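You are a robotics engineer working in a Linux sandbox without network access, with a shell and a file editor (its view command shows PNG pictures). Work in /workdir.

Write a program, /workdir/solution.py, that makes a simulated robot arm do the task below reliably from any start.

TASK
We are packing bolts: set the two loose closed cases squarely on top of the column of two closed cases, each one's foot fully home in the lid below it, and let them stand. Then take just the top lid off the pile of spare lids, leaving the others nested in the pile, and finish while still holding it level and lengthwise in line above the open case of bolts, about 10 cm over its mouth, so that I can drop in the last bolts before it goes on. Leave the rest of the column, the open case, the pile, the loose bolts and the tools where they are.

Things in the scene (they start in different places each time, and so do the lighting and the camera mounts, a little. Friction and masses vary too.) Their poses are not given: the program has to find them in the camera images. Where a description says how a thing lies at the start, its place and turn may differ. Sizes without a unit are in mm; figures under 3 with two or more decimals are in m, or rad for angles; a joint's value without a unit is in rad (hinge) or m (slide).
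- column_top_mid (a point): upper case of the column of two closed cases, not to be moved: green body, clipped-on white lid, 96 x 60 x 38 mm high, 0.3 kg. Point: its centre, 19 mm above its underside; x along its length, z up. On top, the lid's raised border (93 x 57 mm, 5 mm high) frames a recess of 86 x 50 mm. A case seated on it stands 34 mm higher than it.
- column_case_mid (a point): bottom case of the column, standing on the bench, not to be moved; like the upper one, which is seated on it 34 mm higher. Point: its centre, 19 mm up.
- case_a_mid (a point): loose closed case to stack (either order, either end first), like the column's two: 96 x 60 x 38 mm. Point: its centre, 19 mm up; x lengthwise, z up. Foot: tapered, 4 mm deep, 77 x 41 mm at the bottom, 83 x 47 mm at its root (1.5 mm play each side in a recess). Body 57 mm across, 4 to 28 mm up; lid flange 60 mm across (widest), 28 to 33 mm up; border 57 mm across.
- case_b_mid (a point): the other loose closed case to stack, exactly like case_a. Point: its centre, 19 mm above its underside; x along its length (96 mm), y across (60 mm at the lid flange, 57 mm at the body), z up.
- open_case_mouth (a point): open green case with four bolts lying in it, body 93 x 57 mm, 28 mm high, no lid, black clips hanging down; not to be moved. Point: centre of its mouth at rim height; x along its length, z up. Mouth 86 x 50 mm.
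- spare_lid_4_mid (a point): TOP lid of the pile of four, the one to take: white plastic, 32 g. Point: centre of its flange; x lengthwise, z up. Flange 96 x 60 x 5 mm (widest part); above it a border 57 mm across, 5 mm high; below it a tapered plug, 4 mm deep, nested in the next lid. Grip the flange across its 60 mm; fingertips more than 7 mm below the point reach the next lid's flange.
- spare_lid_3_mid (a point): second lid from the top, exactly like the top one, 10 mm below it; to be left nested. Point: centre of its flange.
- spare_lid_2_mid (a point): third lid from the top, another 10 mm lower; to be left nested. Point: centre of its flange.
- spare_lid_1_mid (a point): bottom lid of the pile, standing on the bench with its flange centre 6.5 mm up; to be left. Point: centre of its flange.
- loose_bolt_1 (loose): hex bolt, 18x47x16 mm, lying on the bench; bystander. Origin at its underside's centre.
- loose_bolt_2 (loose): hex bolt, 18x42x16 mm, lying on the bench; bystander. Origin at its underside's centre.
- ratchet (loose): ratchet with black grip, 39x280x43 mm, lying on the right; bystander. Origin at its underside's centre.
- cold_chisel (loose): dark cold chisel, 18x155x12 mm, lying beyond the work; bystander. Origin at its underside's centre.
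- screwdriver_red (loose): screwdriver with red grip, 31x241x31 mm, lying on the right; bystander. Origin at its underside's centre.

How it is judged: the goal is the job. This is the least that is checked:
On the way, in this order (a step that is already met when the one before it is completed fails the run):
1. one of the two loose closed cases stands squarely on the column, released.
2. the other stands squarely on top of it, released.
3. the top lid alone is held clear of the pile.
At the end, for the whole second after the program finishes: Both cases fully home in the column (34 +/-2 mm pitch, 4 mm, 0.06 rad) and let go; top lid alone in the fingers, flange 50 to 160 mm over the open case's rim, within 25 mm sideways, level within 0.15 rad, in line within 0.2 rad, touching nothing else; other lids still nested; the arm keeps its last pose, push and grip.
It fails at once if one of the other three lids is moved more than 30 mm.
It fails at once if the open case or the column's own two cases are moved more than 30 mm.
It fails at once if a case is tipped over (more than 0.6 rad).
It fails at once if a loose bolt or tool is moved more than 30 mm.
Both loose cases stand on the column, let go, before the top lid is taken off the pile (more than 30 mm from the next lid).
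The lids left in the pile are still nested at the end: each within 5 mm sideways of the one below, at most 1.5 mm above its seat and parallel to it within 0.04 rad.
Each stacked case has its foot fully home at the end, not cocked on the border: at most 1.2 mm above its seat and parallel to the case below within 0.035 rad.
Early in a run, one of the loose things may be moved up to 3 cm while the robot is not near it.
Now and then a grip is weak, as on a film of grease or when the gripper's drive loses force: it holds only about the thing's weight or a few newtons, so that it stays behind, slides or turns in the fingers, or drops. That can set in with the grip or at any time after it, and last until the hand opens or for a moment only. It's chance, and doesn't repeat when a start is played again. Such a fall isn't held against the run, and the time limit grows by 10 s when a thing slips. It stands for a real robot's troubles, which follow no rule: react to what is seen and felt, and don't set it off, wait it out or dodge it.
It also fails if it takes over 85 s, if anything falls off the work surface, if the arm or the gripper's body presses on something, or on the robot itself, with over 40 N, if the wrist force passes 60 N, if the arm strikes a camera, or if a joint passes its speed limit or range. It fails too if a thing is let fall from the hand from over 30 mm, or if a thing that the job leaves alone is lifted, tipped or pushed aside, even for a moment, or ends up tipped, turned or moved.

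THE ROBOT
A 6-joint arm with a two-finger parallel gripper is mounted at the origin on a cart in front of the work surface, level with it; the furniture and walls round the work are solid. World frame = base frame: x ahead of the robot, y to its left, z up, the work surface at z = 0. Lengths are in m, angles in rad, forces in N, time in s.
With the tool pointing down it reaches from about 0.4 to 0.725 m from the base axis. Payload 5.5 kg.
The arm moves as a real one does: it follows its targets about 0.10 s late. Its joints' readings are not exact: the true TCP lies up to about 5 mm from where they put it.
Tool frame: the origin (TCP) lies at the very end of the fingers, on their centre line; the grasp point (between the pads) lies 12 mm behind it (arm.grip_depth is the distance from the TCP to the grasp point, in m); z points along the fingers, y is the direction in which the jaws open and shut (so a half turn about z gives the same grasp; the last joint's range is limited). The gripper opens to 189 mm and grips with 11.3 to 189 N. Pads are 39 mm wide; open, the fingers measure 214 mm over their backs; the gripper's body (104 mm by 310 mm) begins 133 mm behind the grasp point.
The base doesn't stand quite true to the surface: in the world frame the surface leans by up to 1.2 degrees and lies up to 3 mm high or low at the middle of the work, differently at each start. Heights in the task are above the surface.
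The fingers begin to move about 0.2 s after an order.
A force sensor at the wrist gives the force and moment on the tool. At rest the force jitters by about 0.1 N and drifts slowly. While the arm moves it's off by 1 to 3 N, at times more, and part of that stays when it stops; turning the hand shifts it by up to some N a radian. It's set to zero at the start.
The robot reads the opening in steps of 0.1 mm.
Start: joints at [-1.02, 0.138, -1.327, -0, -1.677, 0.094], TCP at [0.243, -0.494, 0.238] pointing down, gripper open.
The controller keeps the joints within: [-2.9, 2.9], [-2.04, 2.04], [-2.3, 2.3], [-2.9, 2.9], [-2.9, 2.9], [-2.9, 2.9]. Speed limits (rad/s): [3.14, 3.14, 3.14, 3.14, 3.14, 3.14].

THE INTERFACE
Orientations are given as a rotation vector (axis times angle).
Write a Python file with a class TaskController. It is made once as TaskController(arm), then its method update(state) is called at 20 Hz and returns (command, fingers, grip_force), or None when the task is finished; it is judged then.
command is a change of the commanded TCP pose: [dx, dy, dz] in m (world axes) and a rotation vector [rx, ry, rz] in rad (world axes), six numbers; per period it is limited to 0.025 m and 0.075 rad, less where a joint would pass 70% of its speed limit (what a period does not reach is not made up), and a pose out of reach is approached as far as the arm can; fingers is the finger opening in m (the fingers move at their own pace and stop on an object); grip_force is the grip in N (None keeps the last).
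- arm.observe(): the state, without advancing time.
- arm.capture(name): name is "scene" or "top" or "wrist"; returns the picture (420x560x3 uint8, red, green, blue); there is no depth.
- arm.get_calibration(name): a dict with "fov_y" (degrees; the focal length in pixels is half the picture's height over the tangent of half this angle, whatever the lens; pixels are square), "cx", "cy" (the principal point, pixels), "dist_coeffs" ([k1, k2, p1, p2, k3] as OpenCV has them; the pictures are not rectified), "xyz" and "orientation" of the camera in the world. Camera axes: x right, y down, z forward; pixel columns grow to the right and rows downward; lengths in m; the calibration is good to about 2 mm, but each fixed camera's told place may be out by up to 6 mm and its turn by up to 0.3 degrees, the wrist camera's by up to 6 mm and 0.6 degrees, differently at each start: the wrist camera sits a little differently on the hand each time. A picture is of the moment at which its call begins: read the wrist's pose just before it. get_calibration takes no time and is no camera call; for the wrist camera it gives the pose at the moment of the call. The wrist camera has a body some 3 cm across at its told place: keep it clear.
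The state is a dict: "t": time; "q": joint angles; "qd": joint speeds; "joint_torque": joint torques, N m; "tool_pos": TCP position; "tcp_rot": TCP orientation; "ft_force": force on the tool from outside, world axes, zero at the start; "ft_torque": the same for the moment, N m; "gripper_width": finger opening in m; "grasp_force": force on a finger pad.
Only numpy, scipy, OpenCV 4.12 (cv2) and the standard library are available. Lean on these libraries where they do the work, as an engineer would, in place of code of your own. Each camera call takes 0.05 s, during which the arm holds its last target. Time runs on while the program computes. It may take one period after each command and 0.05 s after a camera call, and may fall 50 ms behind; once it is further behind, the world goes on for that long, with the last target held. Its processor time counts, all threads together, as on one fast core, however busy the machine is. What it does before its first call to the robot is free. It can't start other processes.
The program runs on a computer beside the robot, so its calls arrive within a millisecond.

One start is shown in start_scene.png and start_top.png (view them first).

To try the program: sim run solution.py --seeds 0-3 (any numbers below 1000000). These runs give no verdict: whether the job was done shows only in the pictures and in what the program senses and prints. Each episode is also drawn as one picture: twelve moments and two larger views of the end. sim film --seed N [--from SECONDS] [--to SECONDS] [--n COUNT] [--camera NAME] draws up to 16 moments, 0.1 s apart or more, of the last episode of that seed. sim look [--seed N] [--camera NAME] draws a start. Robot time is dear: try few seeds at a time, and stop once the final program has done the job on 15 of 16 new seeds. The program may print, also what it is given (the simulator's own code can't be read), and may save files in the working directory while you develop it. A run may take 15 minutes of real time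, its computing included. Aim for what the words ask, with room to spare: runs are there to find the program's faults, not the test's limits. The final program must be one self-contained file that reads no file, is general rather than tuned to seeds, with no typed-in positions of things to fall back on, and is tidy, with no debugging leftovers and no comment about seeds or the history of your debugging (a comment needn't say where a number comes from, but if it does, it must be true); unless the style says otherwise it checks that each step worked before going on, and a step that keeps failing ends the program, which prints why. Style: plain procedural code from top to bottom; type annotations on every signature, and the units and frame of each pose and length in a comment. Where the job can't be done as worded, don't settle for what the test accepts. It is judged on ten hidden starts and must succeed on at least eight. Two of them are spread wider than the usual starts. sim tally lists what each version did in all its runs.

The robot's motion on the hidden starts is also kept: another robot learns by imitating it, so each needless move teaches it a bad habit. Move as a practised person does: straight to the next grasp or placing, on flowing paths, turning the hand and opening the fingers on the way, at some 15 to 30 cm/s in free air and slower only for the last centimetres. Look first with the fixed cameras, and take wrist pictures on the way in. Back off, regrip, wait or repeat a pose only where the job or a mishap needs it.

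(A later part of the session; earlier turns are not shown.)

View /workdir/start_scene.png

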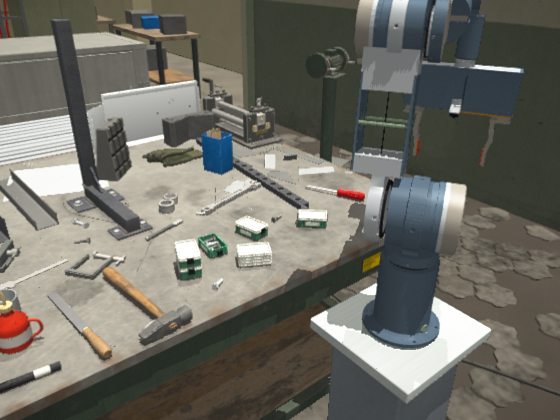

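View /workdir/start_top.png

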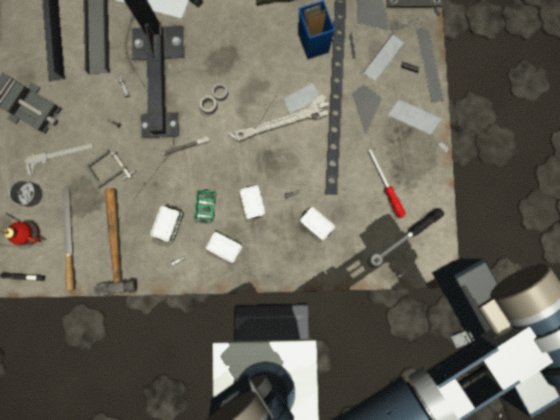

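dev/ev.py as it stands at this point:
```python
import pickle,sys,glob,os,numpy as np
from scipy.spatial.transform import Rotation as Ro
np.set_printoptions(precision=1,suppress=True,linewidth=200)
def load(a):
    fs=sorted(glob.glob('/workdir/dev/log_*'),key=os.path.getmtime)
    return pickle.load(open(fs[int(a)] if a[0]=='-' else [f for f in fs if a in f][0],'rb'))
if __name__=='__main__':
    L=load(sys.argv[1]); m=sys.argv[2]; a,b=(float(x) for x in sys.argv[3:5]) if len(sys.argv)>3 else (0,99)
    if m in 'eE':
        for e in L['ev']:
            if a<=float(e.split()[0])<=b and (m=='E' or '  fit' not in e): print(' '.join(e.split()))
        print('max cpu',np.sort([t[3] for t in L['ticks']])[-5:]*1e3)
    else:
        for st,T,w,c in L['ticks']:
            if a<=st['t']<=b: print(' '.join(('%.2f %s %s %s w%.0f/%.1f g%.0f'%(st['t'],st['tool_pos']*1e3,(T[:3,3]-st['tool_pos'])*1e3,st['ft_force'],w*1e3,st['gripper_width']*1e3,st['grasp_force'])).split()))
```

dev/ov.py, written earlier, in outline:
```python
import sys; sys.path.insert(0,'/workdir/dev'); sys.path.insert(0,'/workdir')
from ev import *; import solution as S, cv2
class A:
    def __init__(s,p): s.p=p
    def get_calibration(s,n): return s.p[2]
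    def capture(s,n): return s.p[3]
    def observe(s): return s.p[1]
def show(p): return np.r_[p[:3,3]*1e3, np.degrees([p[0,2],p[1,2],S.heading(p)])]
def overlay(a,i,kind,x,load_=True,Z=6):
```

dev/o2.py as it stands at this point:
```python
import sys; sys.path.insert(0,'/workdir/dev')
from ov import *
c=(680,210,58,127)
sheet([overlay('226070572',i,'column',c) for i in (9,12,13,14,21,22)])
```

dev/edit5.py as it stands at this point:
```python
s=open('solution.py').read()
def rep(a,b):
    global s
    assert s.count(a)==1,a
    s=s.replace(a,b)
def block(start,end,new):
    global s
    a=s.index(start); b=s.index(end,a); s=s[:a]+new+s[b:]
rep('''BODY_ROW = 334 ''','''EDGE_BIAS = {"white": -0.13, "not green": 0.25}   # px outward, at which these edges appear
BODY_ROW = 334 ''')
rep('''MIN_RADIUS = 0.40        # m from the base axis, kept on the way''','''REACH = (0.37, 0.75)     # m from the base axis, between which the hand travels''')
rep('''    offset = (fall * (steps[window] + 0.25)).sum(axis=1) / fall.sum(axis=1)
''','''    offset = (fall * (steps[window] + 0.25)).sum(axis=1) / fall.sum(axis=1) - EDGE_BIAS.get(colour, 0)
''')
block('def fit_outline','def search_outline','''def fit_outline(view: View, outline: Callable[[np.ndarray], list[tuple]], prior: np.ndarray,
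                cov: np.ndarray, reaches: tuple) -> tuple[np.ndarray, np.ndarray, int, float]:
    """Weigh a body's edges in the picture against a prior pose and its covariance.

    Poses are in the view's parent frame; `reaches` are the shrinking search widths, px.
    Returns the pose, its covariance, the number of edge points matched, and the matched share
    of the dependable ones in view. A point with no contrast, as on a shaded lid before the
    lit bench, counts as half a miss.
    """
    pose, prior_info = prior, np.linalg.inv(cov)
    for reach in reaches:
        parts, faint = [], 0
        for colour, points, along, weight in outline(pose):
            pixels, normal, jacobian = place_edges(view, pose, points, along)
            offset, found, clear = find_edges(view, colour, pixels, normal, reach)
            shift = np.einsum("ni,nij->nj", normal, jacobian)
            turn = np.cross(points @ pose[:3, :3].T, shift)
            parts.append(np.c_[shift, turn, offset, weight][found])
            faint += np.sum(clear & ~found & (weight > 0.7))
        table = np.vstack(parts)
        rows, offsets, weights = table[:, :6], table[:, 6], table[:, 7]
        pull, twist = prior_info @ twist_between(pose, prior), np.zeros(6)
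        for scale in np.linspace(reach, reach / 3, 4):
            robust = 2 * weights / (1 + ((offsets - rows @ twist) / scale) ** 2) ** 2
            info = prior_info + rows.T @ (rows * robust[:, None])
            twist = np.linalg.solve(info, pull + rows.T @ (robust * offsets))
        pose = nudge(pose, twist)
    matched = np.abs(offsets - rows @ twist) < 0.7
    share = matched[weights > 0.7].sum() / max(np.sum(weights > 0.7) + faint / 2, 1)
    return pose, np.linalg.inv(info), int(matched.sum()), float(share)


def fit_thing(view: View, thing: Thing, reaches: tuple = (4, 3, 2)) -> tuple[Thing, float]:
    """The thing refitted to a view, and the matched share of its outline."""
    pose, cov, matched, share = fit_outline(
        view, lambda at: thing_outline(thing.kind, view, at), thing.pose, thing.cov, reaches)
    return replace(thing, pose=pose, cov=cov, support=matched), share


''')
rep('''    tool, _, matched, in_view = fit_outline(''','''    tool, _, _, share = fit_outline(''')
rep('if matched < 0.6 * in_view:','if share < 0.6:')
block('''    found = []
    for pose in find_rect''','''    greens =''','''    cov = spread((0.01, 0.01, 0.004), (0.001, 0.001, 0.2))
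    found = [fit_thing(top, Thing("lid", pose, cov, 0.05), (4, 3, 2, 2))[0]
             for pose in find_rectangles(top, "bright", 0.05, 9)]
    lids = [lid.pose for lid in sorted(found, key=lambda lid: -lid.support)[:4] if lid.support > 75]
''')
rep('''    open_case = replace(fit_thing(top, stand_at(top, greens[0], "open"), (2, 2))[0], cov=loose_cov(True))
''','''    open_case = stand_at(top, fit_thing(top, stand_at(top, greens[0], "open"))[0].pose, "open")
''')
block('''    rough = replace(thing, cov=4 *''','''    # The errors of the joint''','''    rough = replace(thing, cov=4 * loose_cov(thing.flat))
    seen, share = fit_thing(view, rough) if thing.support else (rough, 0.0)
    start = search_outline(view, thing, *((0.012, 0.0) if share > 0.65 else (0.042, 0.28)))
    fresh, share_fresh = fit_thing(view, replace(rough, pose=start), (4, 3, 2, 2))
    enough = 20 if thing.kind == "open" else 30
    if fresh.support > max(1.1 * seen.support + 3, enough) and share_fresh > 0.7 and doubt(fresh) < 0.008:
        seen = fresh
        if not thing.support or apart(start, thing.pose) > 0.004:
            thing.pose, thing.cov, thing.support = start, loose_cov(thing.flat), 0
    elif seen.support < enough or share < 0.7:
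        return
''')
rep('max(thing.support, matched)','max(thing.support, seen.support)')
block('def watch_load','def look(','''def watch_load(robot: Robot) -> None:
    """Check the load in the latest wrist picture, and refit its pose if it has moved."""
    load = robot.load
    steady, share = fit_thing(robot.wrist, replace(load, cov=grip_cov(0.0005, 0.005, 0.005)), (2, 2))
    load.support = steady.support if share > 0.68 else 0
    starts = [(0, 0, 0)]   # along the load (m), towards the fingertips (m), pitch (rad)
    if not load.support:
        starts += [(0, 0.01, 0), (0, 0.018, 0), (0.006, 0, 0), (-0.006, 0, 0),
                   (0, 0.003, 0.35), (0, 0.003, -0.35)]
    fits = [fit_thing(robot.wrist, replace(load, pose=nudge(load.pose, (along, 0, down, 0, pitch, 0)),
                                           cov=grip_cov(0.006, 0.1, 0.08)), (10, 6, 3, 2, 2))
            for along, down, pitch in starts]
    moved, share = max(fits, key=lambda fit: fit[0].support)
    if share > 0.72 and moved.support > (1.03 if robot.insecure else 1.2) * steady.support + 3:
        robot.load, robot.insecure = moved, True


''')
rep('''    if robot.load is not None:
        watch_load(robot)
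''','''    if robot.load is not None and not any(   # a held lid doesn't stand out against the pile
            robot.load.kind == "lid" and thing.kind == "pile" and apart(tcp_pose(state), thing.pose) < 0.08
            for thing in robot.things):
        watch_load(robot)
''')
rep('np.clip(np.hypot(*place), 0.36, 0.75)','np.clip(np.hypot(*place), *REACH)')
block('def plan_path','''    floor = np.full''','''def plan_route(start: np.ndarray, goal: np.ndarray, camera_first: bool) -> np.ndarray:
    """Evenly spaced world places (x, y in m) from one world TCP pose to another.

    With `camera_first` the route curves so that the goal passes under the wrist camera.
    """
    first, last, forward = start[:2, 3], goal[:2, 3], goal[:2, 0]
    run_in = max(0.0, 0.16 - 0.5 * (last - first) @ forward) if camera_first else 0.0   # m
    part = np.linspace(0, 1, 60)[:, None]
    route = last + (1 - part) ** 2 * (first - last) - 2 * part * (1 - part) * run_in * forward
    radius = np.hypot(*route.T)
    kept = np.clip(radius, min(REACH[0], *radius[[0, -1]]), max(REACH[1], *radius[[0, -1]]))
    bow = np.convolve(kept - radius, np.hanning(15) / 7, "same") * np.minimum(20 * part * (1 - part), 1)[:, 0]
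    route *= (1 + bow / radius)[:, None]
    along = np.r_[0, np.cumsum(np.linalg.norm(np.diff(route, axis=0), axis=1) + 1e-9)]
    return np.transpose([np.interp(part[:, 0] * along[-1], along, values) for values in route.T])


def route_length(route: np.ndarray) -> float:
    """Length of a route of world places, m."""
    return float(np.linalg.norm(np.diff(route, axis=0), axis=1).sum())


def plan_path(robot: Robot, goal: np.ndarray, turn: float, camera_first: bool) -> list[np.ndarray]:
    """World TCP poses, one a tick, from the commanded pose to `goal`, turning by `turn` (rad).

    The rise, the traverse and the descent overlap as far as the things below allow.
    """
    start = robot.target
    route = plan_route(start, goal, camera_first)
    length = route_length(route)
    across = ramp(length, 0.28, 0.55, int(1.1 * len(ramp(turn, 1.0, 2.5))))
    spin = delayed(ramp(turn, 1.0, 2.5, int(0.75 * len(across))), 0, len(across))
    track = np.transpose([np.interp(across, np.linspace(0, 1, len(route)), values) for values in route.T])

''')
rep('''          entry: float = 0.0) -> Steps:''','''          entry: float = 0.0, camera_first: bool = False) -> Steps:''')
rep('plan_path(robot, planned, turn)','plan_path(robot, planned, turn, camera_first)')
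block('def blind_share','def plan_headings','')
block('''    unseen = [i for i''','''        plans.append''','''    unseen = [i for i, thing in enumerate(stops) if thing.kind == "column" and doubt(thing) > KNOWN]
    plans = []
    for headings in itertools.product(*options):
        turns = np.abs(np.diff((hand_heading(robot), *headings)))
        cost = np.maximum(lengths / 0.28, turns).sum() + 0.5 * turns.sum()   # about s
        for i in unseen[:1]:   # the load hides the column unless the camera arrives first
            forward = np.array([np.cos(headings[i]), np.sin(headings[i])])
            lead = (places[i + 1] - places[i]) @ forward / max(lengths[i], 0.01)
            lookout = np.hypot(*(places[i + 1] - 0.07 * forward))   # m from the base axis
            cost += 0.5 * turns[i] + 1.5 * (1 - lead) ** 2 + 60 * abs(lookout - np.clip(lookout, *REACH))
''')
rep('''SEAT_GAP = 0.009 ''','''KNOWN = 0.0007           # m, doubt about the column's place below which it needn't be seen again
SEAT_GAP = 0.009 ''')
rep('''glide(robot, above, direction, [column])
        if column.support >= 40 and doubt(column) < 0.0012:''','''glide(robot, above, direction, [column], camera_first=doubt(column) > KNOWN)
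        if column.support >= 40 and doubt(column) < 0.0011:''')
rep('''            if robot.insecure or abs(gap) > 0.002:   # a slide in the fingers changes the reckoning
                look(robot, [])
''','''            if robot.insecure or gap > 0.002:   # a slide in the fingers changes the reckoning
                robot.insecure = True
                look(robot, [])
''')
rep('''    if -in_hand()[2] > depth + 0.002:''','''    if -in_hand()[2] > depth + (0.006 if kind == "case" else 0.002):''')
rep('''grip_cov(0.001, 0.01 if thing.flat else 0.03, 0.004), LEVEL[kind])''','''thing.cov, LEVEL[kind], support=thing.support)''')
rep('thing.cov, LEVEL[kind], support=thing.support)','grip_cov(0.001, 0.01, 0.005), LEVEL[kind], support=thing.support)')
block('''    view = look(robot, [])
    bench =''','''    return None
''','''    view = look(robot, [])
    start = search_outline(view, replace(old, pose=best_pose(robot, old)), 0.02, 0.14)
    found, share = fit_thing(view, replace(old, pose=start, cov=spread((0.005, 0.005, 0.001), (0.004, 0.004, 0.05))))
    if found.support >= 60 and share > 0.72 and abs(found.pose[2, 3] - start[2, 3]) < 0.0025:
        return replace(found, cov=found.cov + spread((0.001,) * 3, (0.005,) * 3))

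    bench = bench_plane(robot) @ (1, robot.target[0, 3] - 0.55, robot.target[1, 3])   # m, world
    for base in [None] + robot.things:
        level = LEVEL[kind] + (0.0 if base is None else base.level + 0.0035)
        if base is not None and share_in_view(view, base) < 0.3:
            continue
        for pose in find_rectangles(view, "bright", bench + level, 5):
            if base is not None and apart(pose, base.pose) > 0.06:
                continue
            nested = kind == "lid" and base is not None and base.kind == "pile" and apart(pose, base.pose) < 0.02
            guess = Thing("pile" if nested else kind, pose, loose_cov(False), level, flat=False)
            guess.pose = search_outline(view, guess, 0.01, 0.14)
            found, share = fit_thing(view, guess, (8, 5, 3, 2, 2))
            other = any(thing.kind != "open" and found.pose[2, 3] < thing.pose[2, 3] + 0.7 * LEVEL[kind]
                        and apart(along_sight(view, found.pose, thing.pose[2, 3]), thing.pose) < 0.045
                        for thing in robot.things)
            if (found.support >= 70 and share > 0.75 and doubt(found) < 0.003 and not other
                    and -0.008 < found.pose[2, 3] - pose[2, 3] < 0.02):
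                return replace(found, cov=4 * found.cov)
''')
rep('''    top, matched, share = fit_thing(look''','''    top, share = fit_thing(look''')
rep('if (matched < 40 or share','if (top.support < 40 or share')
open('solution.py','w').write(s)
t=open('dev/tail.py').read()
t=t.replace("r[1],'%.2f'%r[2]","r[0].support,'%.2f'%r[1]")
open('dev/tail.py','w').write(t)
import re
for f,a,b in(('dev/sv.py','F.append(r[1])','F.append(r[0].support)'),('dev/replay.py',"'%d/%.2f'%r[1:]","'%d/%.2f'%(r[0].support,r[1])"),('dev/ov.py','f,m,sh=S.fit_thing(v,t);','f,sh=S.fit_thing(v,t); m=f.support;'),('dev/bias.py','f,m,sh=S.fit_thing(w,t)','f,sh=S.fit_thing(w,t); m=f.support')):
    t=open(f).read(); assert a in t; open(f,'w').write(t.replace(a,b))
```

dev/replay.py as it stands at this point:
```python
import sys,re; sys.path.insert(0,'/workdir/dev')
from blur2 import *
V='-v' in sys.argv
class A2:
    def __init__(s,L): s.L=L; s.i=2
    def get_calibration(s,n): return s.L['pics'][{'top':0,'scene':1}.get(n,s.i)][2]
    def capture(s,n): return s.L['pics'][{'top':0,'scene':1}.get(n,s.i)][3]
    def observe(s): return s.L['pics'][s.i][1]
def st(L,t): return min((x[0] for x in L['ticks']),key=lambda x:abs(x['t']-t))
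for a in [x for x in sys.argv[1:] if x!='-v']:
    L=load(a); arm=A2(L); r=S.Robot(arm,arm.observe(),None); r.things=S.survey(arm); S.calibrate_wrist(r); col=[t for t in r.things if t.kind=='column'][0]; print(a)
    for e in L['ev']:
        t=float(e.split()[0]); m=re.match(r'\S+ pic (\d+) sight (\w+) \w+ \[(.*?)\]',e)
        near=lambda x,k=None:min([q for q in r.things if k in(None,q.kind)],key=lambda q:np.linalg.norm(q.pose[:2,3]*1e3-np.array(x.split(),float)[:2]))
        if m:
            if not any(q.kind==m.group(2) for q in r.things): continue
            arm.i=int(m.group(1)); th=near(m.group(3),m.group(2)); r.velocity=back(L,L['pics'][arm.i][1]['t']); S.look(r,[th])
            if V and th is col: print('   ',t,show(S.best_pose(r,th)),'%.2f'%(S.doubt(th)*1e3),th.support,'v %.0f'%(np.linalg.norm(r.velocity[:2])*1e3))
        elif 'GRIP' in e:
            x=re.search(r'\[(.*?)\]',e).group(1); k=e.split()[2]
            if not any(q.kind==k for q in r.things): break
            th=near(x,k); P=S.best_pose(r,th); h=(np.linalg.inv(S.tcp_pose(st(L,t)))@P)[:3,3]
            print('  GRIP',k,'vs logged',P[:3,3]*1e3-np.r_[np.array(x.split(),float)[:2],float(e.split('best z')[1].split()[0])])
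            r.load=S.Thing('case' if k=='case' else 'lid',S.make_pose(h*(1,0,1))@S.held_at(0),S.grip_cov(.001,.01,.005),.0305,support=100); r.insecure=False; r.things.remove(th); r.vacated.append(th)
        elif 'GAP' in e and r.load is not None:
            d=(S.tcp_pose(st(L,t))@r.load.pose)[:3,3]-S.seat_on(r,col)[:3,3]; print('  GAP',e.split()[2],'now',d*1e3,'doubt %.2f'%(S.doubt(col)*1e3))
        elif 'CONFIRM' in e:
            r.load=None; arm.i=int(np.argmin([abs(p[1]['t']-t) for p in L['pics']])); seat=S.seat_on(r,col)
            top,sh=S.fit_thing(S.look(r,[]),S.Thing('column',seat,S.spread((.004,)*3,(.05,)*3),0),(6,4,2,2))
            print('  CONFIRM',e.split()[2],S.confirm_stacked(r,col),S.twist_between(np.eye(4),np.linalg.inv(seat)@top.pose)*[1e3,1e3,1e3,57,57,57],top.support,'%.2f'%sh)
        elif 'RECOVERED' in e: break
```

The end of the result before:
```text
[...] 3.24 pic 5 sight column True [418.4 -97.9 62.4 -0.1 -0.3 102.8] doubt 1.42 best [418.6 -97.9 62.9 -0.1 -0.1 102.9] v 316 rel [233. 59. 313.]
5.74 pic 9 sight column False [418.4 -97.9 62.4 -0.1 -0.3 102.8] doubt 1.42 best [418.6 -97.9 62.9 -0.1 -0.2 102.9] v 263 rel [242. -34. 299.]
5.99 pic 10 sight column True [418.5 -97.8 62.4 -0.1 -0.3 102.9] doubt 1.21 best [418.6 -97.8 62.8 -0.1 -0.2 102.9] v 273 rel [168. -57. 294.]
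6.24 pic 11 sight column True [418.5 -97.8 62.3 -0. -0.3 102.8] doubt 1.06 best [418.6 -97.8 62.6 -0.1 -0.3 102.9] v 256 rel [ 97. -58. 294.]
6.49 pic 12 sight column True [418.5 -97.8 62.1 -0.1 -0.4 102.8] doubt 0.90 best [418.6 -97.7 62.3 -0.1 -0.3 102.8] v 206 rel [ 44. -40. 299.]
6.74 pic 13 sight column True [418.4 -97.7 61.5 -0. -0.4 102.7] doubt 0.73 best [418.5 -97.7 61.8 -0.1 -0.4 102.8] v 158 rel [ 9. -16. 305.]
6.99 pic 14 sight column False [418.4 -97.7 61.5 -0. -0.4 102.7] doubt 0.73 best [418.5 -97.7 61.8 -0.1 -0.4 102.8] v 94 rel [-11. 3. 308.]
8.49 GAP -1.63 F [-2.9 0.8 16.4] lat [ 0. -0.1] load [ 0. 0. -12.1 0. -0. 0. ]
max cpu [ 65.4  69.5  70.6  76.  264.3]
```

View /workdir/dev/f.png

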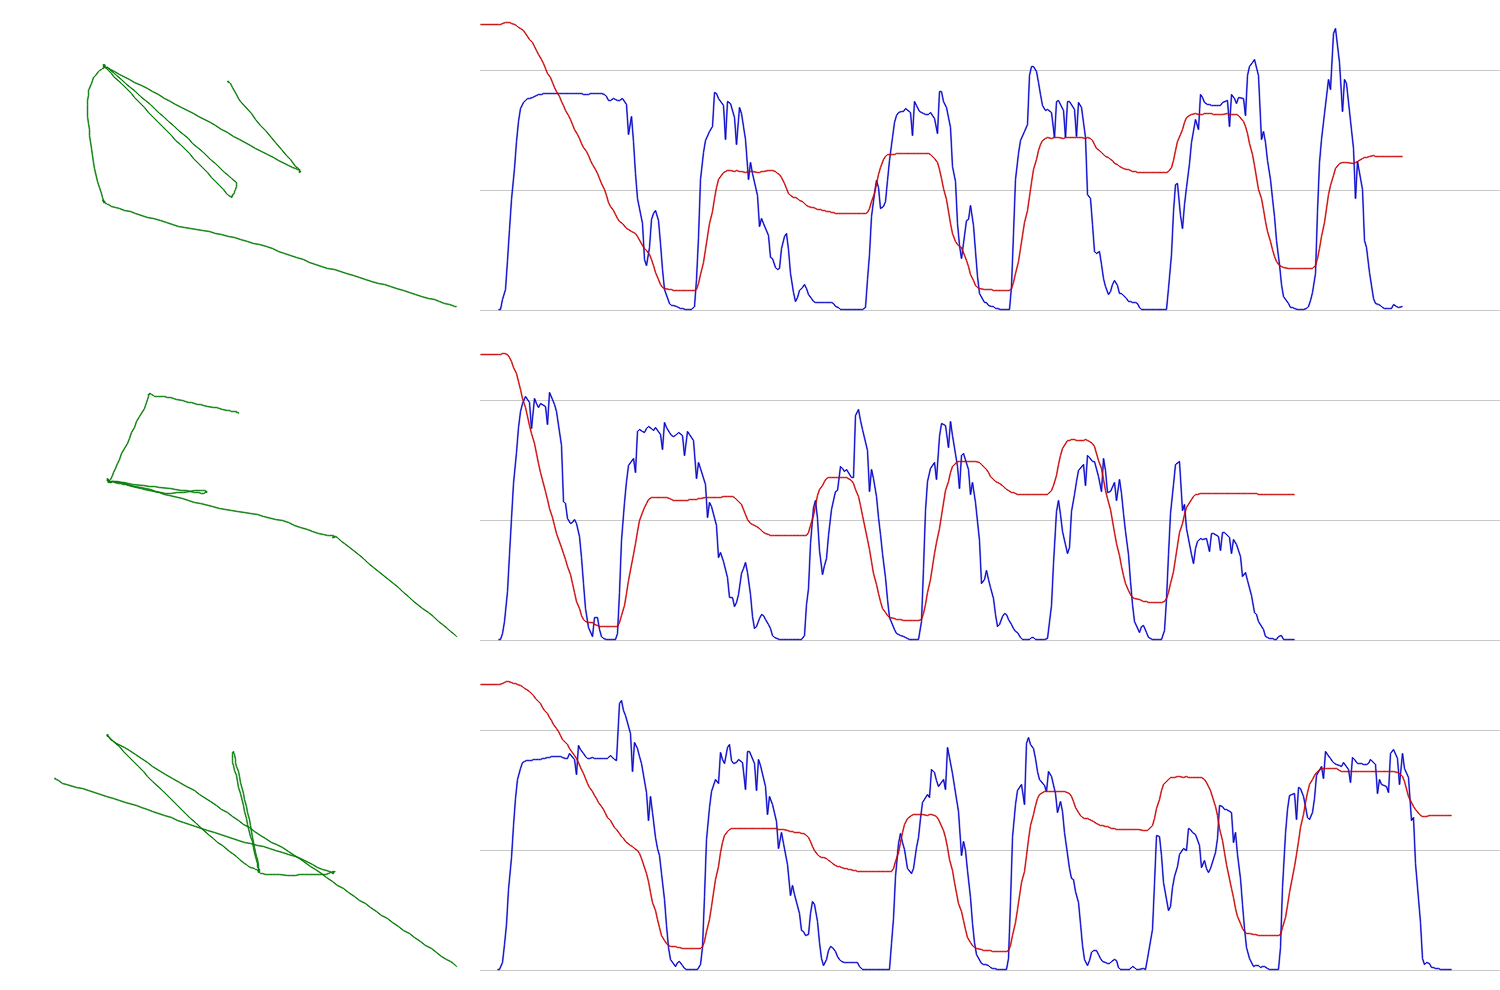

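```bash
cd /workdir && python3 dev/ev.py 226556865 E 15.1 21 | cut -c1-170; python3 dev/ev.py 226543207 E 12.5 21 | grep -v "fit lid" | cut -c1-170; python3 dev/ev.py 226552905 E 15.5 22 | grep -v "open" | cut -c1-170; python3 dev/ev.py 226552905 t 20 20.8
```

```text
15.81 fit open (4, 3, 2, 2) 84 1.00 [643.4 -45.1 15.4 0.4 0.6 124.3]
15.81 pic 24 sight open True [644.6 -43.2 19. 0.5 0.4 124.2] doubt 2.61 best [645.2 -41.9 23.6 0.5 0.3 124.2] v 209 rel [ 126. -171. 356.]
16.51 fit pile (4, 3, 2, 2) 77 0.98 [ 485. -181.2 36.7 0.5 0.4 106.3]
16.51 pic 25 sight pile True [ 485.4 -180.9 35.1 0.5 0.3 106.4] doubt 3.29 best [ 485.2 -181.1 34.5 0.5 0.3 106.4] v 259 rel [ 144. -152. 345.]
16.51 fit open (4, 3, 2) 69 0.79 [645.8 -40.6 36. 1.8 2.1 123.8]
16.51 fit open (4, 3, 2, 2) 73 0.83 [645.4 -40.3 37. 1.7 2. 123.7]
16.51 pic 25 sight open True [646.6 -39.6 29.7 1.1 0.9 124.2] doubt 1.74 best [646.5 -40.3 24.5 0.6 0.4 124.2] v 259 rel [-56. -79. 369.]
16.86 fit pile (4, 3, 2) 102 0.93 [ 487.1 -180.7 39.4 0.8 -0.6 106.1]
16.86 fit pile (4, 3, 2, 2) 102 0.93 [ 487.1 -180.7 39.5 0.9 -0.7 106.1]
16.86 pic 26 sight pile True [ 487. -179.8 37.7 0.5 0.2 106.3] doubt 1.90 best [ 486.4 -180.4 35.1 0.5 0.3 106.4] v 265 rel [ 70. -97. 355.]
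16.86 fit open (4, 3, 2) 82 0.98 [655.2 -35.3 5. 1.2 0.6 124.2]
16.86 fit open (4, 3, 2, 2) 82 0.98 [655.2 -35.3 4.9 1.2 0.5 124.2]
16.86 pic 26 sight open True [646.7 -39.6 29.6 1.1 0.9 124.2] doubt 1.42 best [647.1 -39.7 24.8 0.6 0.5 124.2] v 265 rel [-123. -14. 384.]
17.21 fit pile (4, 3, 2) 90 0.79 [ 487.9 -181.6 38.8 0.6 -0.3 106.3]
17.21 fit pile (4, 3, 2, 2) 88 0.79 [ 487.9 -181.6 38.8 0.6 -0.3 106.2]
17.21 pic 27 sight pile True [ 488. -180. 38.9 0.6 0.1 106.3] doubt 1.37 best [ 487.3 -180.9 35.9 0.5 0.4 106.4] v 246 rel [ 10. -23. 329.]
17.21 fit open (4, 3, 2) 53 1.00 [666.1 -20.7 -10.6 2.5 0.8 124. ]
17.21 fit open (4, 3, 2, 2) 33 0.81 [644.1 -41. 29.6 1.4 0.2 124. ]
17.21 pic 27 sight open True [646.7 -39.5 29.5 1.1 0.9 124.2] doubt 1.33 best [647.3 -39.4 25.2 0.6 0.5 124.2] v 246 rel [-182. 61. 360.]
17.86 fit pile (4, 3, 2) 59 0.92 [ 488.1 -179.8 37.7 1. -0.5 106.7]
17.86 fit pile (4, 3, 2, 2) 58 0.92 [ 488.2 -179.7 37.4 1.2 -0.7 106.8]
17.86 pic 28 sight pile True [ 488. -180.2 38.7 0.5 0.1 106.4] doubt 0.46 best [ 488. -179.6 37.6 0.5 0.4 106.4] v 7 rel [-21. 31. 256.]
18.31 GRIP pile [ 488. -180.2 38.7 0.5 0.1 106.4] best z 37.6 w 59.1
18.76 fit open (4, 3, 2) 18 0.73 [633.9 -46.9 46.6 0.6 0.5 127.2]
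18.76 fit open (4, 3, 2, 2) 28 0.92 [656.3 -26.1 29.7 1.3 0.2 124.3]
18.76 pic 29 sight open True [655.9 -27.1 29.3 1.2 0.7 124. ] doubt 3.93 best [657.6 -25. 25.3 0.5 0.6 123.8] v 102 rel [-219. 103. 320.]
19.01 fit open (4, 3, 2) 66 1.00 [655.9 -24. 14. 1.2 0.9 124.8]
19.01 fit open (4, 3, 2, 2) 66 1.00 [655.9 -24. 14.1 1.2 0.9 124.8]
19.01 pic 30 sight open True [657.2 -24.2 20.5 1.3 0.9 124.9] doubt 2.43 best [655.9 -26. 24.7 0.6 0.6 124.8] v 333 rel [-174. 48. 362.]
19.26 fit lid (2, 2) 46 0.39 [-2.4 0.1 -2.2 0. -0.2 0. ]
19.26 fit lid (10, 6, 3, 2, 2) 100 0.85 [-5.2 -0.3 2.4 -0.1 -1.8 -0. ]
19.26 fit lid (10, 6, 3, 2, 2) 91 0.78 [-4.1 -0.3 5.1 -8.6 -0.4 0.1]
19.26 fit lid (10, 6, 3, 2, 2) 92 0.79 [-4.1 -0.3 5.4 -8.5 -0.3 0.1]
19.26 fit lid (10, 6, 3, 2, 2) 91 0.78 [-4. -0.3 4.9 -8.7 -0.4 0.1]
19.26 fit lid (10, 6, 3, 2, 2) 101 0.86 [-5.2 -0.3 2.4 -0.1 -1.7 -0. ]
19.26 fit lid (10, 6, 3, 2, 2) 91 0.78 [-3.9 -0.3 4.7 -8.8 -0.6 -0. ]
19.26 fit lid (10, 6, 3, 2, 2) 102 0.86 [-5.2 -0.3 2.7 0.2 -1.3 0.1]
19.26 INSECURE [-5.2 -0.3 2.7 0.2 -1.3 0.1] g 25
19.26 fit open (4, 3, 2) 8 0.33 [657.8 -25.2 20.5 1.3 0.9 124. ]
19.26 fit open (4, 3, 2, 2) 39 1.00 [649.2 -32.5 28.9 1.4 1. 124.5]
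19.26 pic 31 sight open True [648.8 -32.5 25.9 1.3 1. 124.3] doubt 2.58 best [648.7 -32.4 25.3 0.5 0.6 124.2] v 283 rel [-96. 17. 355.]
19.51 fit lid (2, 2) 100 0.85 [-5.3 -0.4 2.8 0.2 -1.3 0.1]
19.51 fit lid (10, 6, 3, 2, 2) 99 0.85 [-5.3 -0.3 2.7 0.1 -1.7 -0.1]
19.51 fit open (4, 3, 2) 16 0.94 [649.4 -32.2 22. 1.3 0.9 123.8]
19.51 fit open (4, 3, 2, 2) 15 0.88 [649.5 -32.1 21.7 1.3 0.9 123.8]
19.51 pic 32 sight open False [648.8 -32.5 25.9 1.3 1. 124.3] doubt 2.58 best [648.7 -32.4 25.3 0.5 0.6 124.2] v 185 rel [-50. 12. 355.]
19.76 fit lid (2, 2) 95 0.82 [-5.3 -0.4 2.8 0.2 -1.3 0.1]
19.76 fit lid (10, 6, 3, 2, 2) 95 0.82 [-5.3 -0.4 3. 0.3 -1.5 -0.1]
20.41 fit lid (2, 2) 89 0.78 [-5.2 -0.2 2.6 0.1 -1.2 0.1]
20.41 fit lid (10, 6, 3, 2, 2) 91 0.80 [-4.8 -0.1 1.4 -1.1 -1.1 0. ]
20.41 fit open (4, 3, 2) 18 1.00 [646.3 -34.5 23.6 1.3 0.9 123.9]
20.41 fit open (4, 3, 2, 2) 18 1.00 [646.3 -34.5 23.6 1.3 0.9 123.9]
20.41 pic 34 sight open False [648.8 -32.5 25.9 1.3 1. 124.3] doubt 2.58 best [648.7 -32.4 25.3 0.5 0.6 124.2] v 4 rel [-20. 10. 359.]
20.51 END load [-5.2 -0.3 2.7 0.2 -1.3 0.1] classes [212.6 325.5] open seen [39]
max cpu [ 76.4  78.9 110.8 117.9 287.5]
12.60 fit pile (4, 3, 2, 2) 84 1.00 [681.9 121.2 36.3 0.5 -0.8 106.6]
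12.60 pic 26 sight pile True [682.2 120.7 35.1 0.3 -0.6 106.6] doubt 1.93 best [682.6 120.1 33.9 0.2 -0.6 106.6] v 2 rel [158. -7. 339.]
12.95 fit pile (4, 3, 2) 98 1.00 [682.3 120.2 34.8 0.3 -0.5 106.6]
12.95 fit pile (4, 3, 2, 2) 99 1.00 [682.3 120.2 34.8 0.3 -0.5 106.6]
12.95 pic 27 sight pile True [682.1 120.5 34.9 0.3 -0.6 106.6] doubt 1.53 best [682.4 120. 33.9 0.2 -0.6 106.5] v 57 rel [155. -13. 377.]
13.30 fit pile (4, 3, 2) 71 1.00 [682.7 119.6 33.6 0.3 -0.6 106.4]
13.30 fit pile (4, 3, 2, 2) 71 1.00 [682.8 119.5 33.4 0.3 -0.6 106.4]
13.30 pic 28 sight pile True [682.1 120.3 34.8 0.3 -0.6 106.5] doubt 1.37 best [682.4 119.9 33.9 0.2 -0.6 106.5] v 212 rel [ 98. 22. 395.]
13.65 fit pile (4, 3, 2) 85 1.00 [682. 120.7 36.6 0.4 -0.9 106.6]
13.65 fit pile (4, 3, 2, 2) 86 1.00 [682. 120.7 36.6 0.4 -0.9 106.6]
13.65 pic 29 sight pile True [681.8 120.6 35.7 0.3 -0.7 106.5] doubt 1.02 best [682.1 120.1 34.3 0.2 -0.6 106.5] v 214 rel [ 17. 17. 387.]
13.65 fit open (4, 3, 2, 2) 0 0.00 [651.1 -79.2 23.9 0.2 -0.5 3.7]
13.65 pic 29 sight open False [649.1 -57.2 23.9 0.2 -0.5 3.7] doubt 10.00 best [649.1 -57.2 23.8 0.2 -0.6 3.7] v 214 rel [-41. 180. 440.]
14.00 fit pile (4, 3, 2) 138 0.93 [682.6 121.3 36.2 0.5 -0.1 106.3]
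14.00 fit pile (4, 3, 2, 2) 136 0.94 [682.6 121.3 36.3 0.5 -0.1 106.3]
14.00 pic 30 sight pile True [682. 120.9 36.3 0.4 -0.5 106.4] doubt 0.63 best [682.3 120.5 34.8 0.2 -0.5 106.4] v 66 rel [-21. 5. 330.]
14.55 fit pile (4, 3, 2) 140 0.86 [682.9 121.1 34.7 0.9 -0.2 106.6]
14.55 fit pile (4, 3, 2, 2) 139 0.84 [682.9 121.1 34.7 1. -0.2 106.5]
14.55 pic 31 sight pile True [682.9 121. 35. 0.4 -0.4 106.5] doubt 0.29 best [682.9 121. 34.8 0.2 -0.5 106.5] v 7 rel [-20. 22. 259.]
15.00 GRIP pile [682.9 121. 35. 0.4 -0.4 106.5] best z 34.8 w 59.7
15.70 fit open (4, 3, 2, 2) 2 0.67 [665. -39. 23.9 0.1 -0.6 6. ]
15.70 pic 33 sight open False [649.1 -57.2 24.1 0.1 -0.6 3.7] doubt 10.00 best [649.1 -57.2 24.1 0.1 -0.6 3.7] v 75 rel [-36. 158. 384.]
17.05 fit open (4, 3, 2, 2) 19 1.00 [644.6 -59.7 24.1 0.1 -0.6 3. ]
17.05 pic 38 sight open False [649.1 -57.2 24.1 0.1 -0.6 3.7] doubt 10.00 best [649.1 -57.2 24.1 0.1 -0.6 3.7] v 74 rel [ -8. 2. 355.]
18.10 END load [ 0.7 0. -3.4 0. -0. 0. ] classes [182.2 297. ] open seen [0]
max cpu [ 69.4  72.2  72.5  73.3 255. ]
15.54 fit pile (4, 3, 2) 140 0.98 [ 414.9 -249.2 31. -0.4 -0.7 163.3]
15.54 fit pile (4, 3, 2, 2) 141 0.98 [ 414.9 -249.2 31. -0.4 -0.7 163.3]
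15.54 pic 28 sight pile True [ 414.6 -248.6 30.9 -0.3 -0.6 163. ] doubt 0.71 best [ 414.6 -248.6 31.1 -0.2 -0.5 163. ] v 145 rel [ 40. -92. 362.]
15.89 fit pile (4, 3, 2) 144 0.94 [ 414.4 -248.9 30.8 -0.2 -0.9 162.7]
15.89 fit pile (4, 3, 2, 2) 144 0.94 [ 414.4 -248.9 30.9 -0.2 -1. 162.7]
15.89 pic 29 sight pile True [ 414.5 -248.7 30.9 -0.2 -0.7 162.9] doubt 0.63 best [ 414.5 -248.7 31. -0.1 -0.6 162.9] v 170 rel [ 22. -36. 377.]
16.24 fit pile (4, 3, 2) 131 1.00 [ 415.3 -248.8 32.8 -0.3 -0.6 163. ]
16.24 fit pile (4, 3, 2, 2) 132 1.00 [ 415.3 -248.8 32.8 -0.3 -0.5 163. ]
16.24 pic 30 sight pile True [ 414.6 -248.6 31.4 -0.2 -0.7 162.9] doubt 0.57 best [ 414.6 -248.6 31.3 -0.1 -0.6 162.9] v 106 rel [-11. -2. 374.]
16.59 fit pile (4, 3, 2) 153 0.91 [ 413.9 -247.7 28.7 -0.4 -0.9 162.6]
16.59 fit pile (4, 3, 2, 2) 153 0.91 [ 413.9 -247.7 28.7 -0.3 -0.9 162.6]
16.59 pic 31 sight pile True [ 414.4 -248.2 31.2 -0.2 -0.7 162.8] doubt 0.43 best [ 414.4 -248.2 31.2 -0.1 -0.6 162.8] v 2 rel [-20. 19. 316.]
17.09 fit pile (4, 3, 2) 132 1.00 [ 414.8 -248.2 30.7 -0.3 -0.9 162.8]
17.09 fit pile (4, 3, 2, 2) 132 1.00 [ 414.7 -248.2 30.6 -0.3 -0.9 162.8]
17.09 pic 32 sight pile True [ 414.6 -248.2 30.7 -0.2 -0.7 162.8] doubt 0.29 best [ 414.7 -248.3 30.8 -0.2 -0.6 162.8] v 6 rel [-20. 31. 260.]
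17.54 GRIP pile [ 414.6 -248.2 30.7 -0.2 -0.7 162.8] best z 30.8 w 59.7
19.19 fit lid (2, 2) 124 0.73 [-1. -0. -1.6 -0.2 -0.1 -0. ]
19.19 fit lid (10, 6, 3, 2, 2) 138 0.80 [-1.6 -0.2 0.5 0.3 0.7 -0.5]
19.79 fit lid (2, 2) 131 0.71 [-0.9 -0.1 -1.4 -0.3 -0. -0. ]
19.79 fit lid (10, 6, 3, 2, 2) 137 0.79 [-1.8 -0.4 1.1 1.1 0.3 -0.5]
20.04 fit lid (2, 2) 132 0.71 [-0.9 -0.1 -1.3 -0.3 -0. -0. ]
20.04 fit lid (10, 6, 3, 2, 2) 141 0.81 [-1.8 -0.5 1.2 1.2 0.1 -0.4]
20.29 fit lid (2, 2) 130 0.68 [-0.9 -0.1 -1.3 -0.3 -0. -0. ]
20.29 fit lid (10, 6, 3, 2, 2) 140 0.82 [-1.8 -0.5 1.3 1.2 0. -0.5]
20.54 fit lid (2, 2) 107 0.60 [-0.8 -0.1 -1.5 -0.2 -0. -0. ]
20.54 fit lid (10, 6, 3, 2, 2) 131 0.80 [-1.9 -0.5 1.5 1.6 0.8 -0.5]
20.54 fit lid (10, 6, 3, 2, 2) 132 0.81 [-1.9 -0.5 1.7 1.8 1. -0.5]
20.54 fit lid (10, 6, 3, 2, 2) 132 0.80 [-2. -0.5 1.8 1.9 1.2 -0.5]
20.54 fit lid (10, 6, 3, 2, 2) 125 0.76 [-2.1 -0.5 1.8 2. 2.7 -0.5]
20.54 fit lid (10, 6, 3, 2, 2) 130 0.79 [-1.9 -0.5 1.6 1.6 0.9 -0.5]
20.54 fit lid (10, 6, 3, 2, 2) 129 0.77 [-1.8 -0.5 1.2 1. -0. -0.5]
20.54 fit lid (10, 6, 3, 2, 2) 133 0.82 [-2. -0.5 1.9 2.3 1.4 -0.7]
20.54 INSECURE [-2. -0.5 1.9 2.3 1.4 -0.7] g 25
20.79 fit lid (2, 2) 132 0.85 [-2. -0.5 1.9 2.2 1.4 -0.7]
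20.79 fit lid (10, 6, 3, 2, 2) 134 0.85 [-1.8 -0.4 1.1 1.2 -0.2 -0.7]
21.49 fit lid (2, 2) 145 0.85 [-2. -0.5 1.9 2.2 1.3 -0.7]
21.49 fit lid (10, 6, 3, 2, 2) 134 0.77 [ 0.6 -0.3 -0.7 5.3 -0.6 -0.9]
max cpu [ 65.4  69.5  70.6  76.  264.3]
20.04 [535.2 147.5 165.4] [13.4 46. 0.5] [-1.5 -1.9 -0.3] w45/59.7 g25
20.14 [541.3 169.6 165.4] [10.8 36.7 0.4] [-0.6 -2.4 -0.8] w45/59.7 g25
20.19 [544.1 180.3 165.5] [11.5 38.8 -0. ] [-1.3 -1.1 0.4] w45/59.7 g25
20.24 [547.8 193.3 165.5] [13.4 44.7 -0.3] [-0.1 1.4 -0.4] w45/59.7 g25
20.29 [551.6 206.6 165.3] [15.2 50. -3. ] [-1.7 -2.5 -0.6] w45/59.7 g25
20.39 [559. 231.9 164.5] [11.4 36.6 -6.3] [-0.8 -1.1 -0.7] w45/59.7 g25
20.44 [562.3 243. 163.7] [ 11.6 36.7 -11. ] [-1.5 -0.5 2.8] w45/59.7 g25
20.49 [566.2 255.7 161.1] [ 12.1 38.1 -18.4] [0.2 3.3 1.7] w45/59.7 g25
20.54 [568.9 267.2 156.8] [ 12.6 36.1 -22.7] [-1.8 0. 2.2] w45/59.7 g25
20.64 [574.2 287.1 144.4] [ 8.8 19.8 -14. ] [ 0.8 2. -1.2] w45/59.7 g25
20.69 [576.1 294.6 139.2] [ 7.9 14.3 -11. ] [-0.5 2. -3.4] w45/59.7 g25
20.74 [580. 302.7 136.1] [ 4.4 7.1 -8.9] [ 1. 5.4 -0.5] w45/59.7 g25
20.79 [583.5 308. 133.8] [ 1.1 1.7 -6.3] [1.4 5.2 1.6] w45/59.7 g25
```

```bash
cd /workdir && cat > dev/moved.py <<'EOF'
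import sys,re,glob; sys.path.insert(0,'/workdir/dev')
from ov import *
class A2:
    def __init__(s,L): s.L=L
    def get_calibration(s,n): return s.L['pics'][{'top':0,'scene':1}[n]][2]
    def capture(s,n): return s.L['pics'][{'top':0,'scene':1}[n]][3]
    def observe(s): return s.L['pics'][0][1]
done=set()
for f in sorted(glob.glob('dev/log_*'))[::-1]:
    L=pickle.load(open(f,'rb')); key=round(L['pics'][0][2]['xyz'][0],5)
    if key in done or L['pics'][0][0]!='top': continue
    done.add(key); th=S.survey(A2(L)); last={}
    for e in L['ev']:
        m=re.match(r'\S+ pic (\d+) sight (\w+) True \[(.*?)\]',e)
        if m:
            x=np.array(m.group(3).split(),float)[:2]; c=[q for q in th if q.kind==m.group(2)]
            if c: q=min(c,key=lambda q:np.linalg.norm(q.pose[:2,3]*1e3-x)); last[q]=np.linalg.norm(q.pose[:2,3]*1e3-x)
    print(f[8:17],sorted((q.kind,int(d)) for q,d in last.items()))
EOF
python3 dev/moved.py; cat > dev/o2.py <<'EOF'
import sys; sys.path.insert(0,'/workdir/dev')
from ov import *
c=(487,-180,35,106.4)
sheet([overlay('226556865',i,'pile',c,False) for i in (26,27,28)]+[overlay('226552905',32,'pile',(414.6,-248.2,30.7,162.8),False),overlay('226543207',31,'pile',(682.9,121,35,106.5),False),overlay('226556865',5,'case',(432.3,212.2,27.5,97.4),False)])
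EOF
python3 dev/o2.py
```

View /workdir/dev/m.png

```text
226556865 [('case', 5), ('case', 24), ('column', 5), ('open', 10), ('pile', 3)]
226552905 [('case', 10), ('case', 19), ('column', 8), ('open', 9), ('pile', 9)]
226543207 [('case', 3), ('case', 25), ('column', 6), ('pile', 4)]
225695212 [('case', 2), ('case', 2), ('column', 1), ('open', 2), ('pile', 2)]
225694478 [('case', 21), ('case', 179), ('column', 4), ('open', 5), ('pile', 5)]
225593343 [('case', 13), ('case', 137), ('column', 12), ('open', 12), ('pile', 12)]
225547173 [('case', 6), ('column', 9)]
225490676 [('case', 4), ('case', 4), ('column', 3), ('open', 4), ('pile', 7)]
225476929 [('case', 0), ('case', 6), ('column', 3), ('open', 4), ('pile', 2)]
225239861 [('case', 6), ('case', 6), ('column', 6), ('open', 4), ('pile', 6)]
224928501 [('case', 6), ('case', 7), ('column', 7), ('open', 8), ('pile', 6)]
224874280 [('case', 11), ('case', 29), ('column', 10), ('open', 25), ('pile', 10)]
224060728 [('case', 6), ('case', 7), ('column', 7), ('pile', 10)]
226556865 26 [ 487.1 -180.8   39.4    0.4   -0.9  106.1] 98 0.92
226556865 27 [ 487.9 -181.6   38.6    0.    -0.3  106.3] 85 0.79
226556865 28 [ 488.1 -179.7   37.4    0.9   -0.7  106.7] 59 0.92
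226552905 32 [ 414.8 -248.3   30.9   -0.3   -0.6  162.8] 132 1.0
226543207 31 [682.9 121.1  34.6   0.8  -0.1 106.6] 139 0.84
226556865 5 [432.2 212.2  27.4   0.2   0.7  97.4] 95 0.89
```

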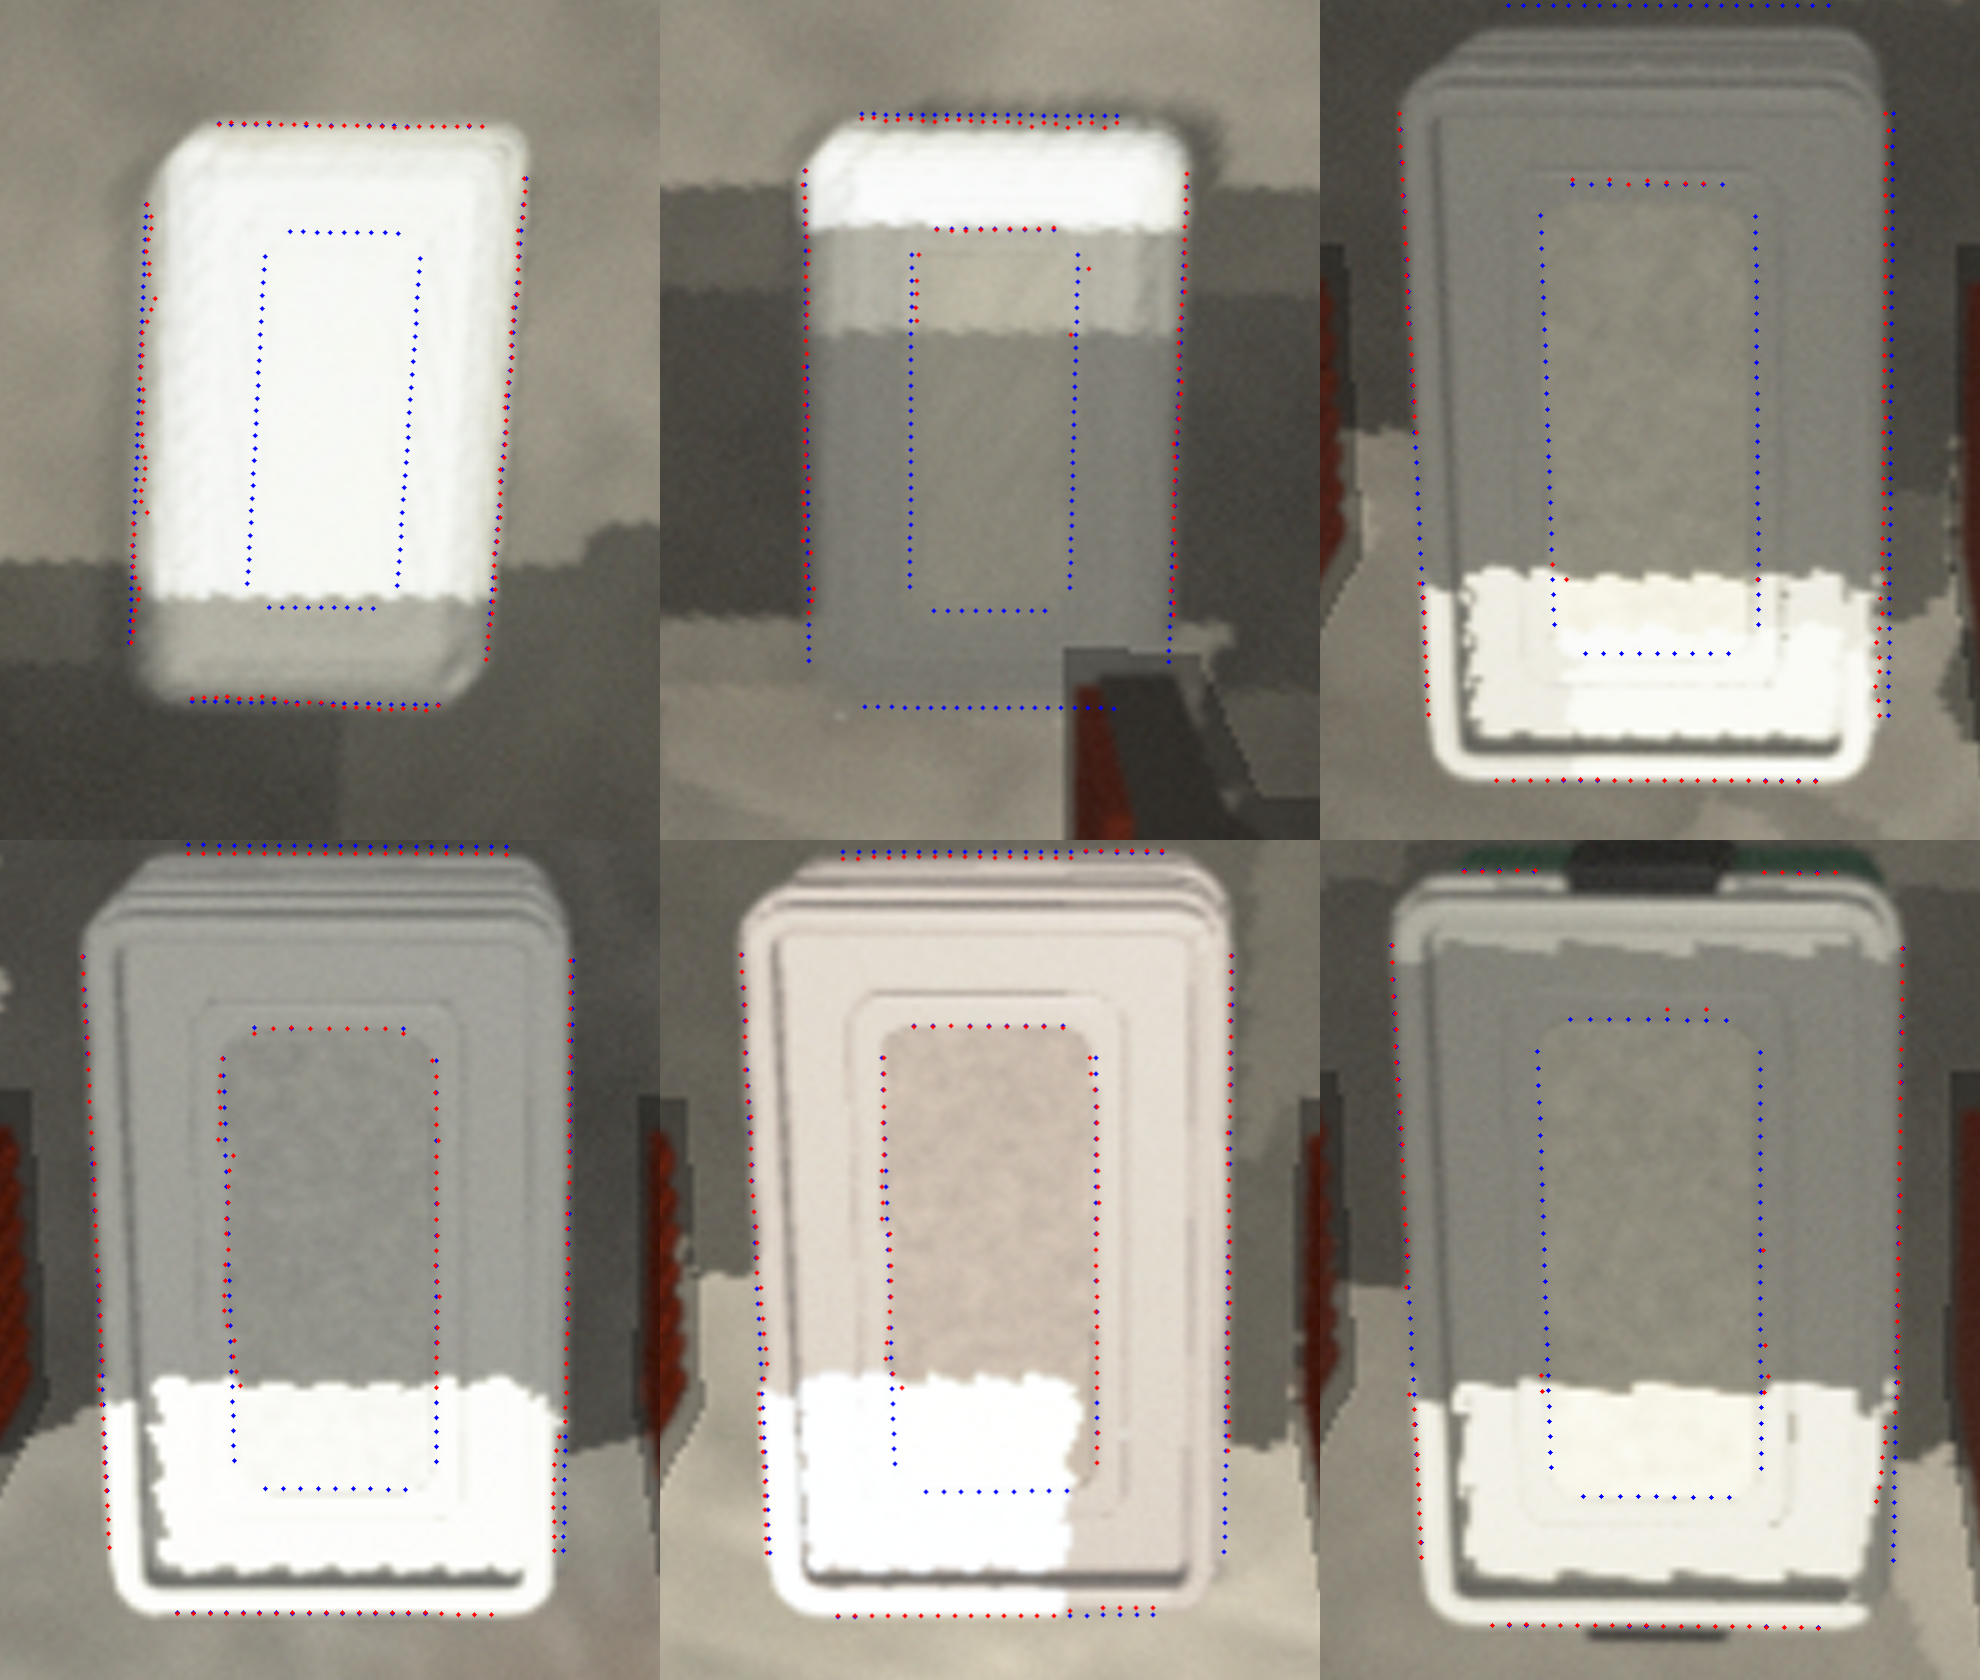

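```bash
cd /workdir && python3 - <<'EOF'
s=open('dev/replay.py').read()
s=s.replace("            print('  GRIP',k,","""            if k=='pile':
                o=S.replace(r,things=[q for q in r.things if q is not th]); pl=S.bench_plane(o)@(1,th.pose[0,3]-.55,th.pose[1,3])+.0365; Z=[]
                nxt=min([float(q.split()[0]) for q in L['ev'] if 'GRIP' in q and float(q.split()[0])>t]+[99]); tg=max(float(q.split()[0]) for q in L['ev'] if 'GRIP' in q)
                for p in L['pics']:
                    if p[1]['t']>tg+.9 and .055<p[1]['gripper_width']<.061:
                        r.wrist.image=p[3].astype('f4'); f,sh=S.fit_thing(r.wrist,S.Thing('lid',S.held_at(0.001),S.grip_cov(.006,.02,.01),0),(10,6,3,2,2)); Z.append(f.pose[2,3])
                if Z:
                    tr=st(L,tg)['tool_pos'][2]-np.median(Z); print('  PILE %s inhand %.1f+-%.1f  vision %.1f (sd %.1f) plane %.1f best %.1f'%(a,np.median(Z)*1e3,np.std(Z)*1e3,(th.pose[2,3]-tr)*1e3,th.cov[2,2]**.5*1e3,(pl-tr)*1e3,(P[2,3]-tr)*1e3))
            print('  GRIP',k,""")
open('dev/replay.py','w').write(s)
EOF
ls dev/log_* | cut -c9-17 | tr '\n' ' '; for l in $(ls dev/log_* | cut -c9-17); do python3 dev/replay.py $l 2>/dev/null | grep PILE; done
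```

```text
224048805 224060728 224285686 224292839 224302874 224320351 224850812 224874280 224877479 224928501 225233186 225239861 225242517 225249653 225476929 225480986 225484225 225490676 225547173 225593343 225694478 225695212 226070572 226543207 226552905 226556865   PILE 224060728 inhand -1.8+-0.7  vision 0.7 (sd 1.7) plane 1.7 best 1.4
  PILE 224285686 inhand -1.5+-0.0  vision 1.1 (sd 1.3) plane 3.4 best 2.3
  PILE 224292839 inhand -3.2+-0.0  vision 0.4 (sd 1.2) plane 1.8 best 1.1
  PILE 224302874 inhand -0.5+-0.1  vision 4.0 (sd 2.0) plane 2.3 best 2.6
  PILE 224320351 inhand 1.0+-0.6  vision 3.4 (sd 1.0) plane 3.8 best 3.5
  PILE 224874280 inhand -0.5+-0.1  vision 1.5 (sd 1.0) plane 3.0 best 2.2
  PILE 224928501 inhand -2.3+-0.1  vision 0.4 (sd 0.7) plane 0.6 best 0.5
  PILE 225233186 inhand -2.9+-0.4  vision 0.6 (sd 0.5) plane -0.3 best 0.5
  PILE 225239861 inhand -2.4+-0.1  vision 0.8 (sd 0.8) plane 1.3 best 1.0
  PILE 225476929 inhand -1.4+-0.1  vision 1.8 (sd 1.0) plane 0.7 best 1.2
  PILE 225480986 inhand -0.3+-0.1  vision 2.1 (sd 0.8) plane -0.1 best 1.6
  PILE 225484225 inhand -1.7+-0.4  vision 1.1 (sd 1.4) plane 0.1 best 0.6
  PILE 225490676 inhand -1.4+-0.1  vision 0.6 (sd 0.6) plane 1.4 best 0.7
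  PILE 225695212 inhand -0.7+-0.1  vision 3.2 (sd 0.9) plane 0.8 best 2.1
  PILE 226543207 inhand -1.0+-0.7  vision 2.6 (sd 0.5) plane 1.2 best 2.4
  PILE 226552905 inhand 0.7+-0.7  vision 2.9 (sd 0.5) plane 3.4 best 2.9
  PILE 226556865 inhand 7.5+-0.3  vision 11.6 (sd 0.8) plane 7.4 best 10.5
```

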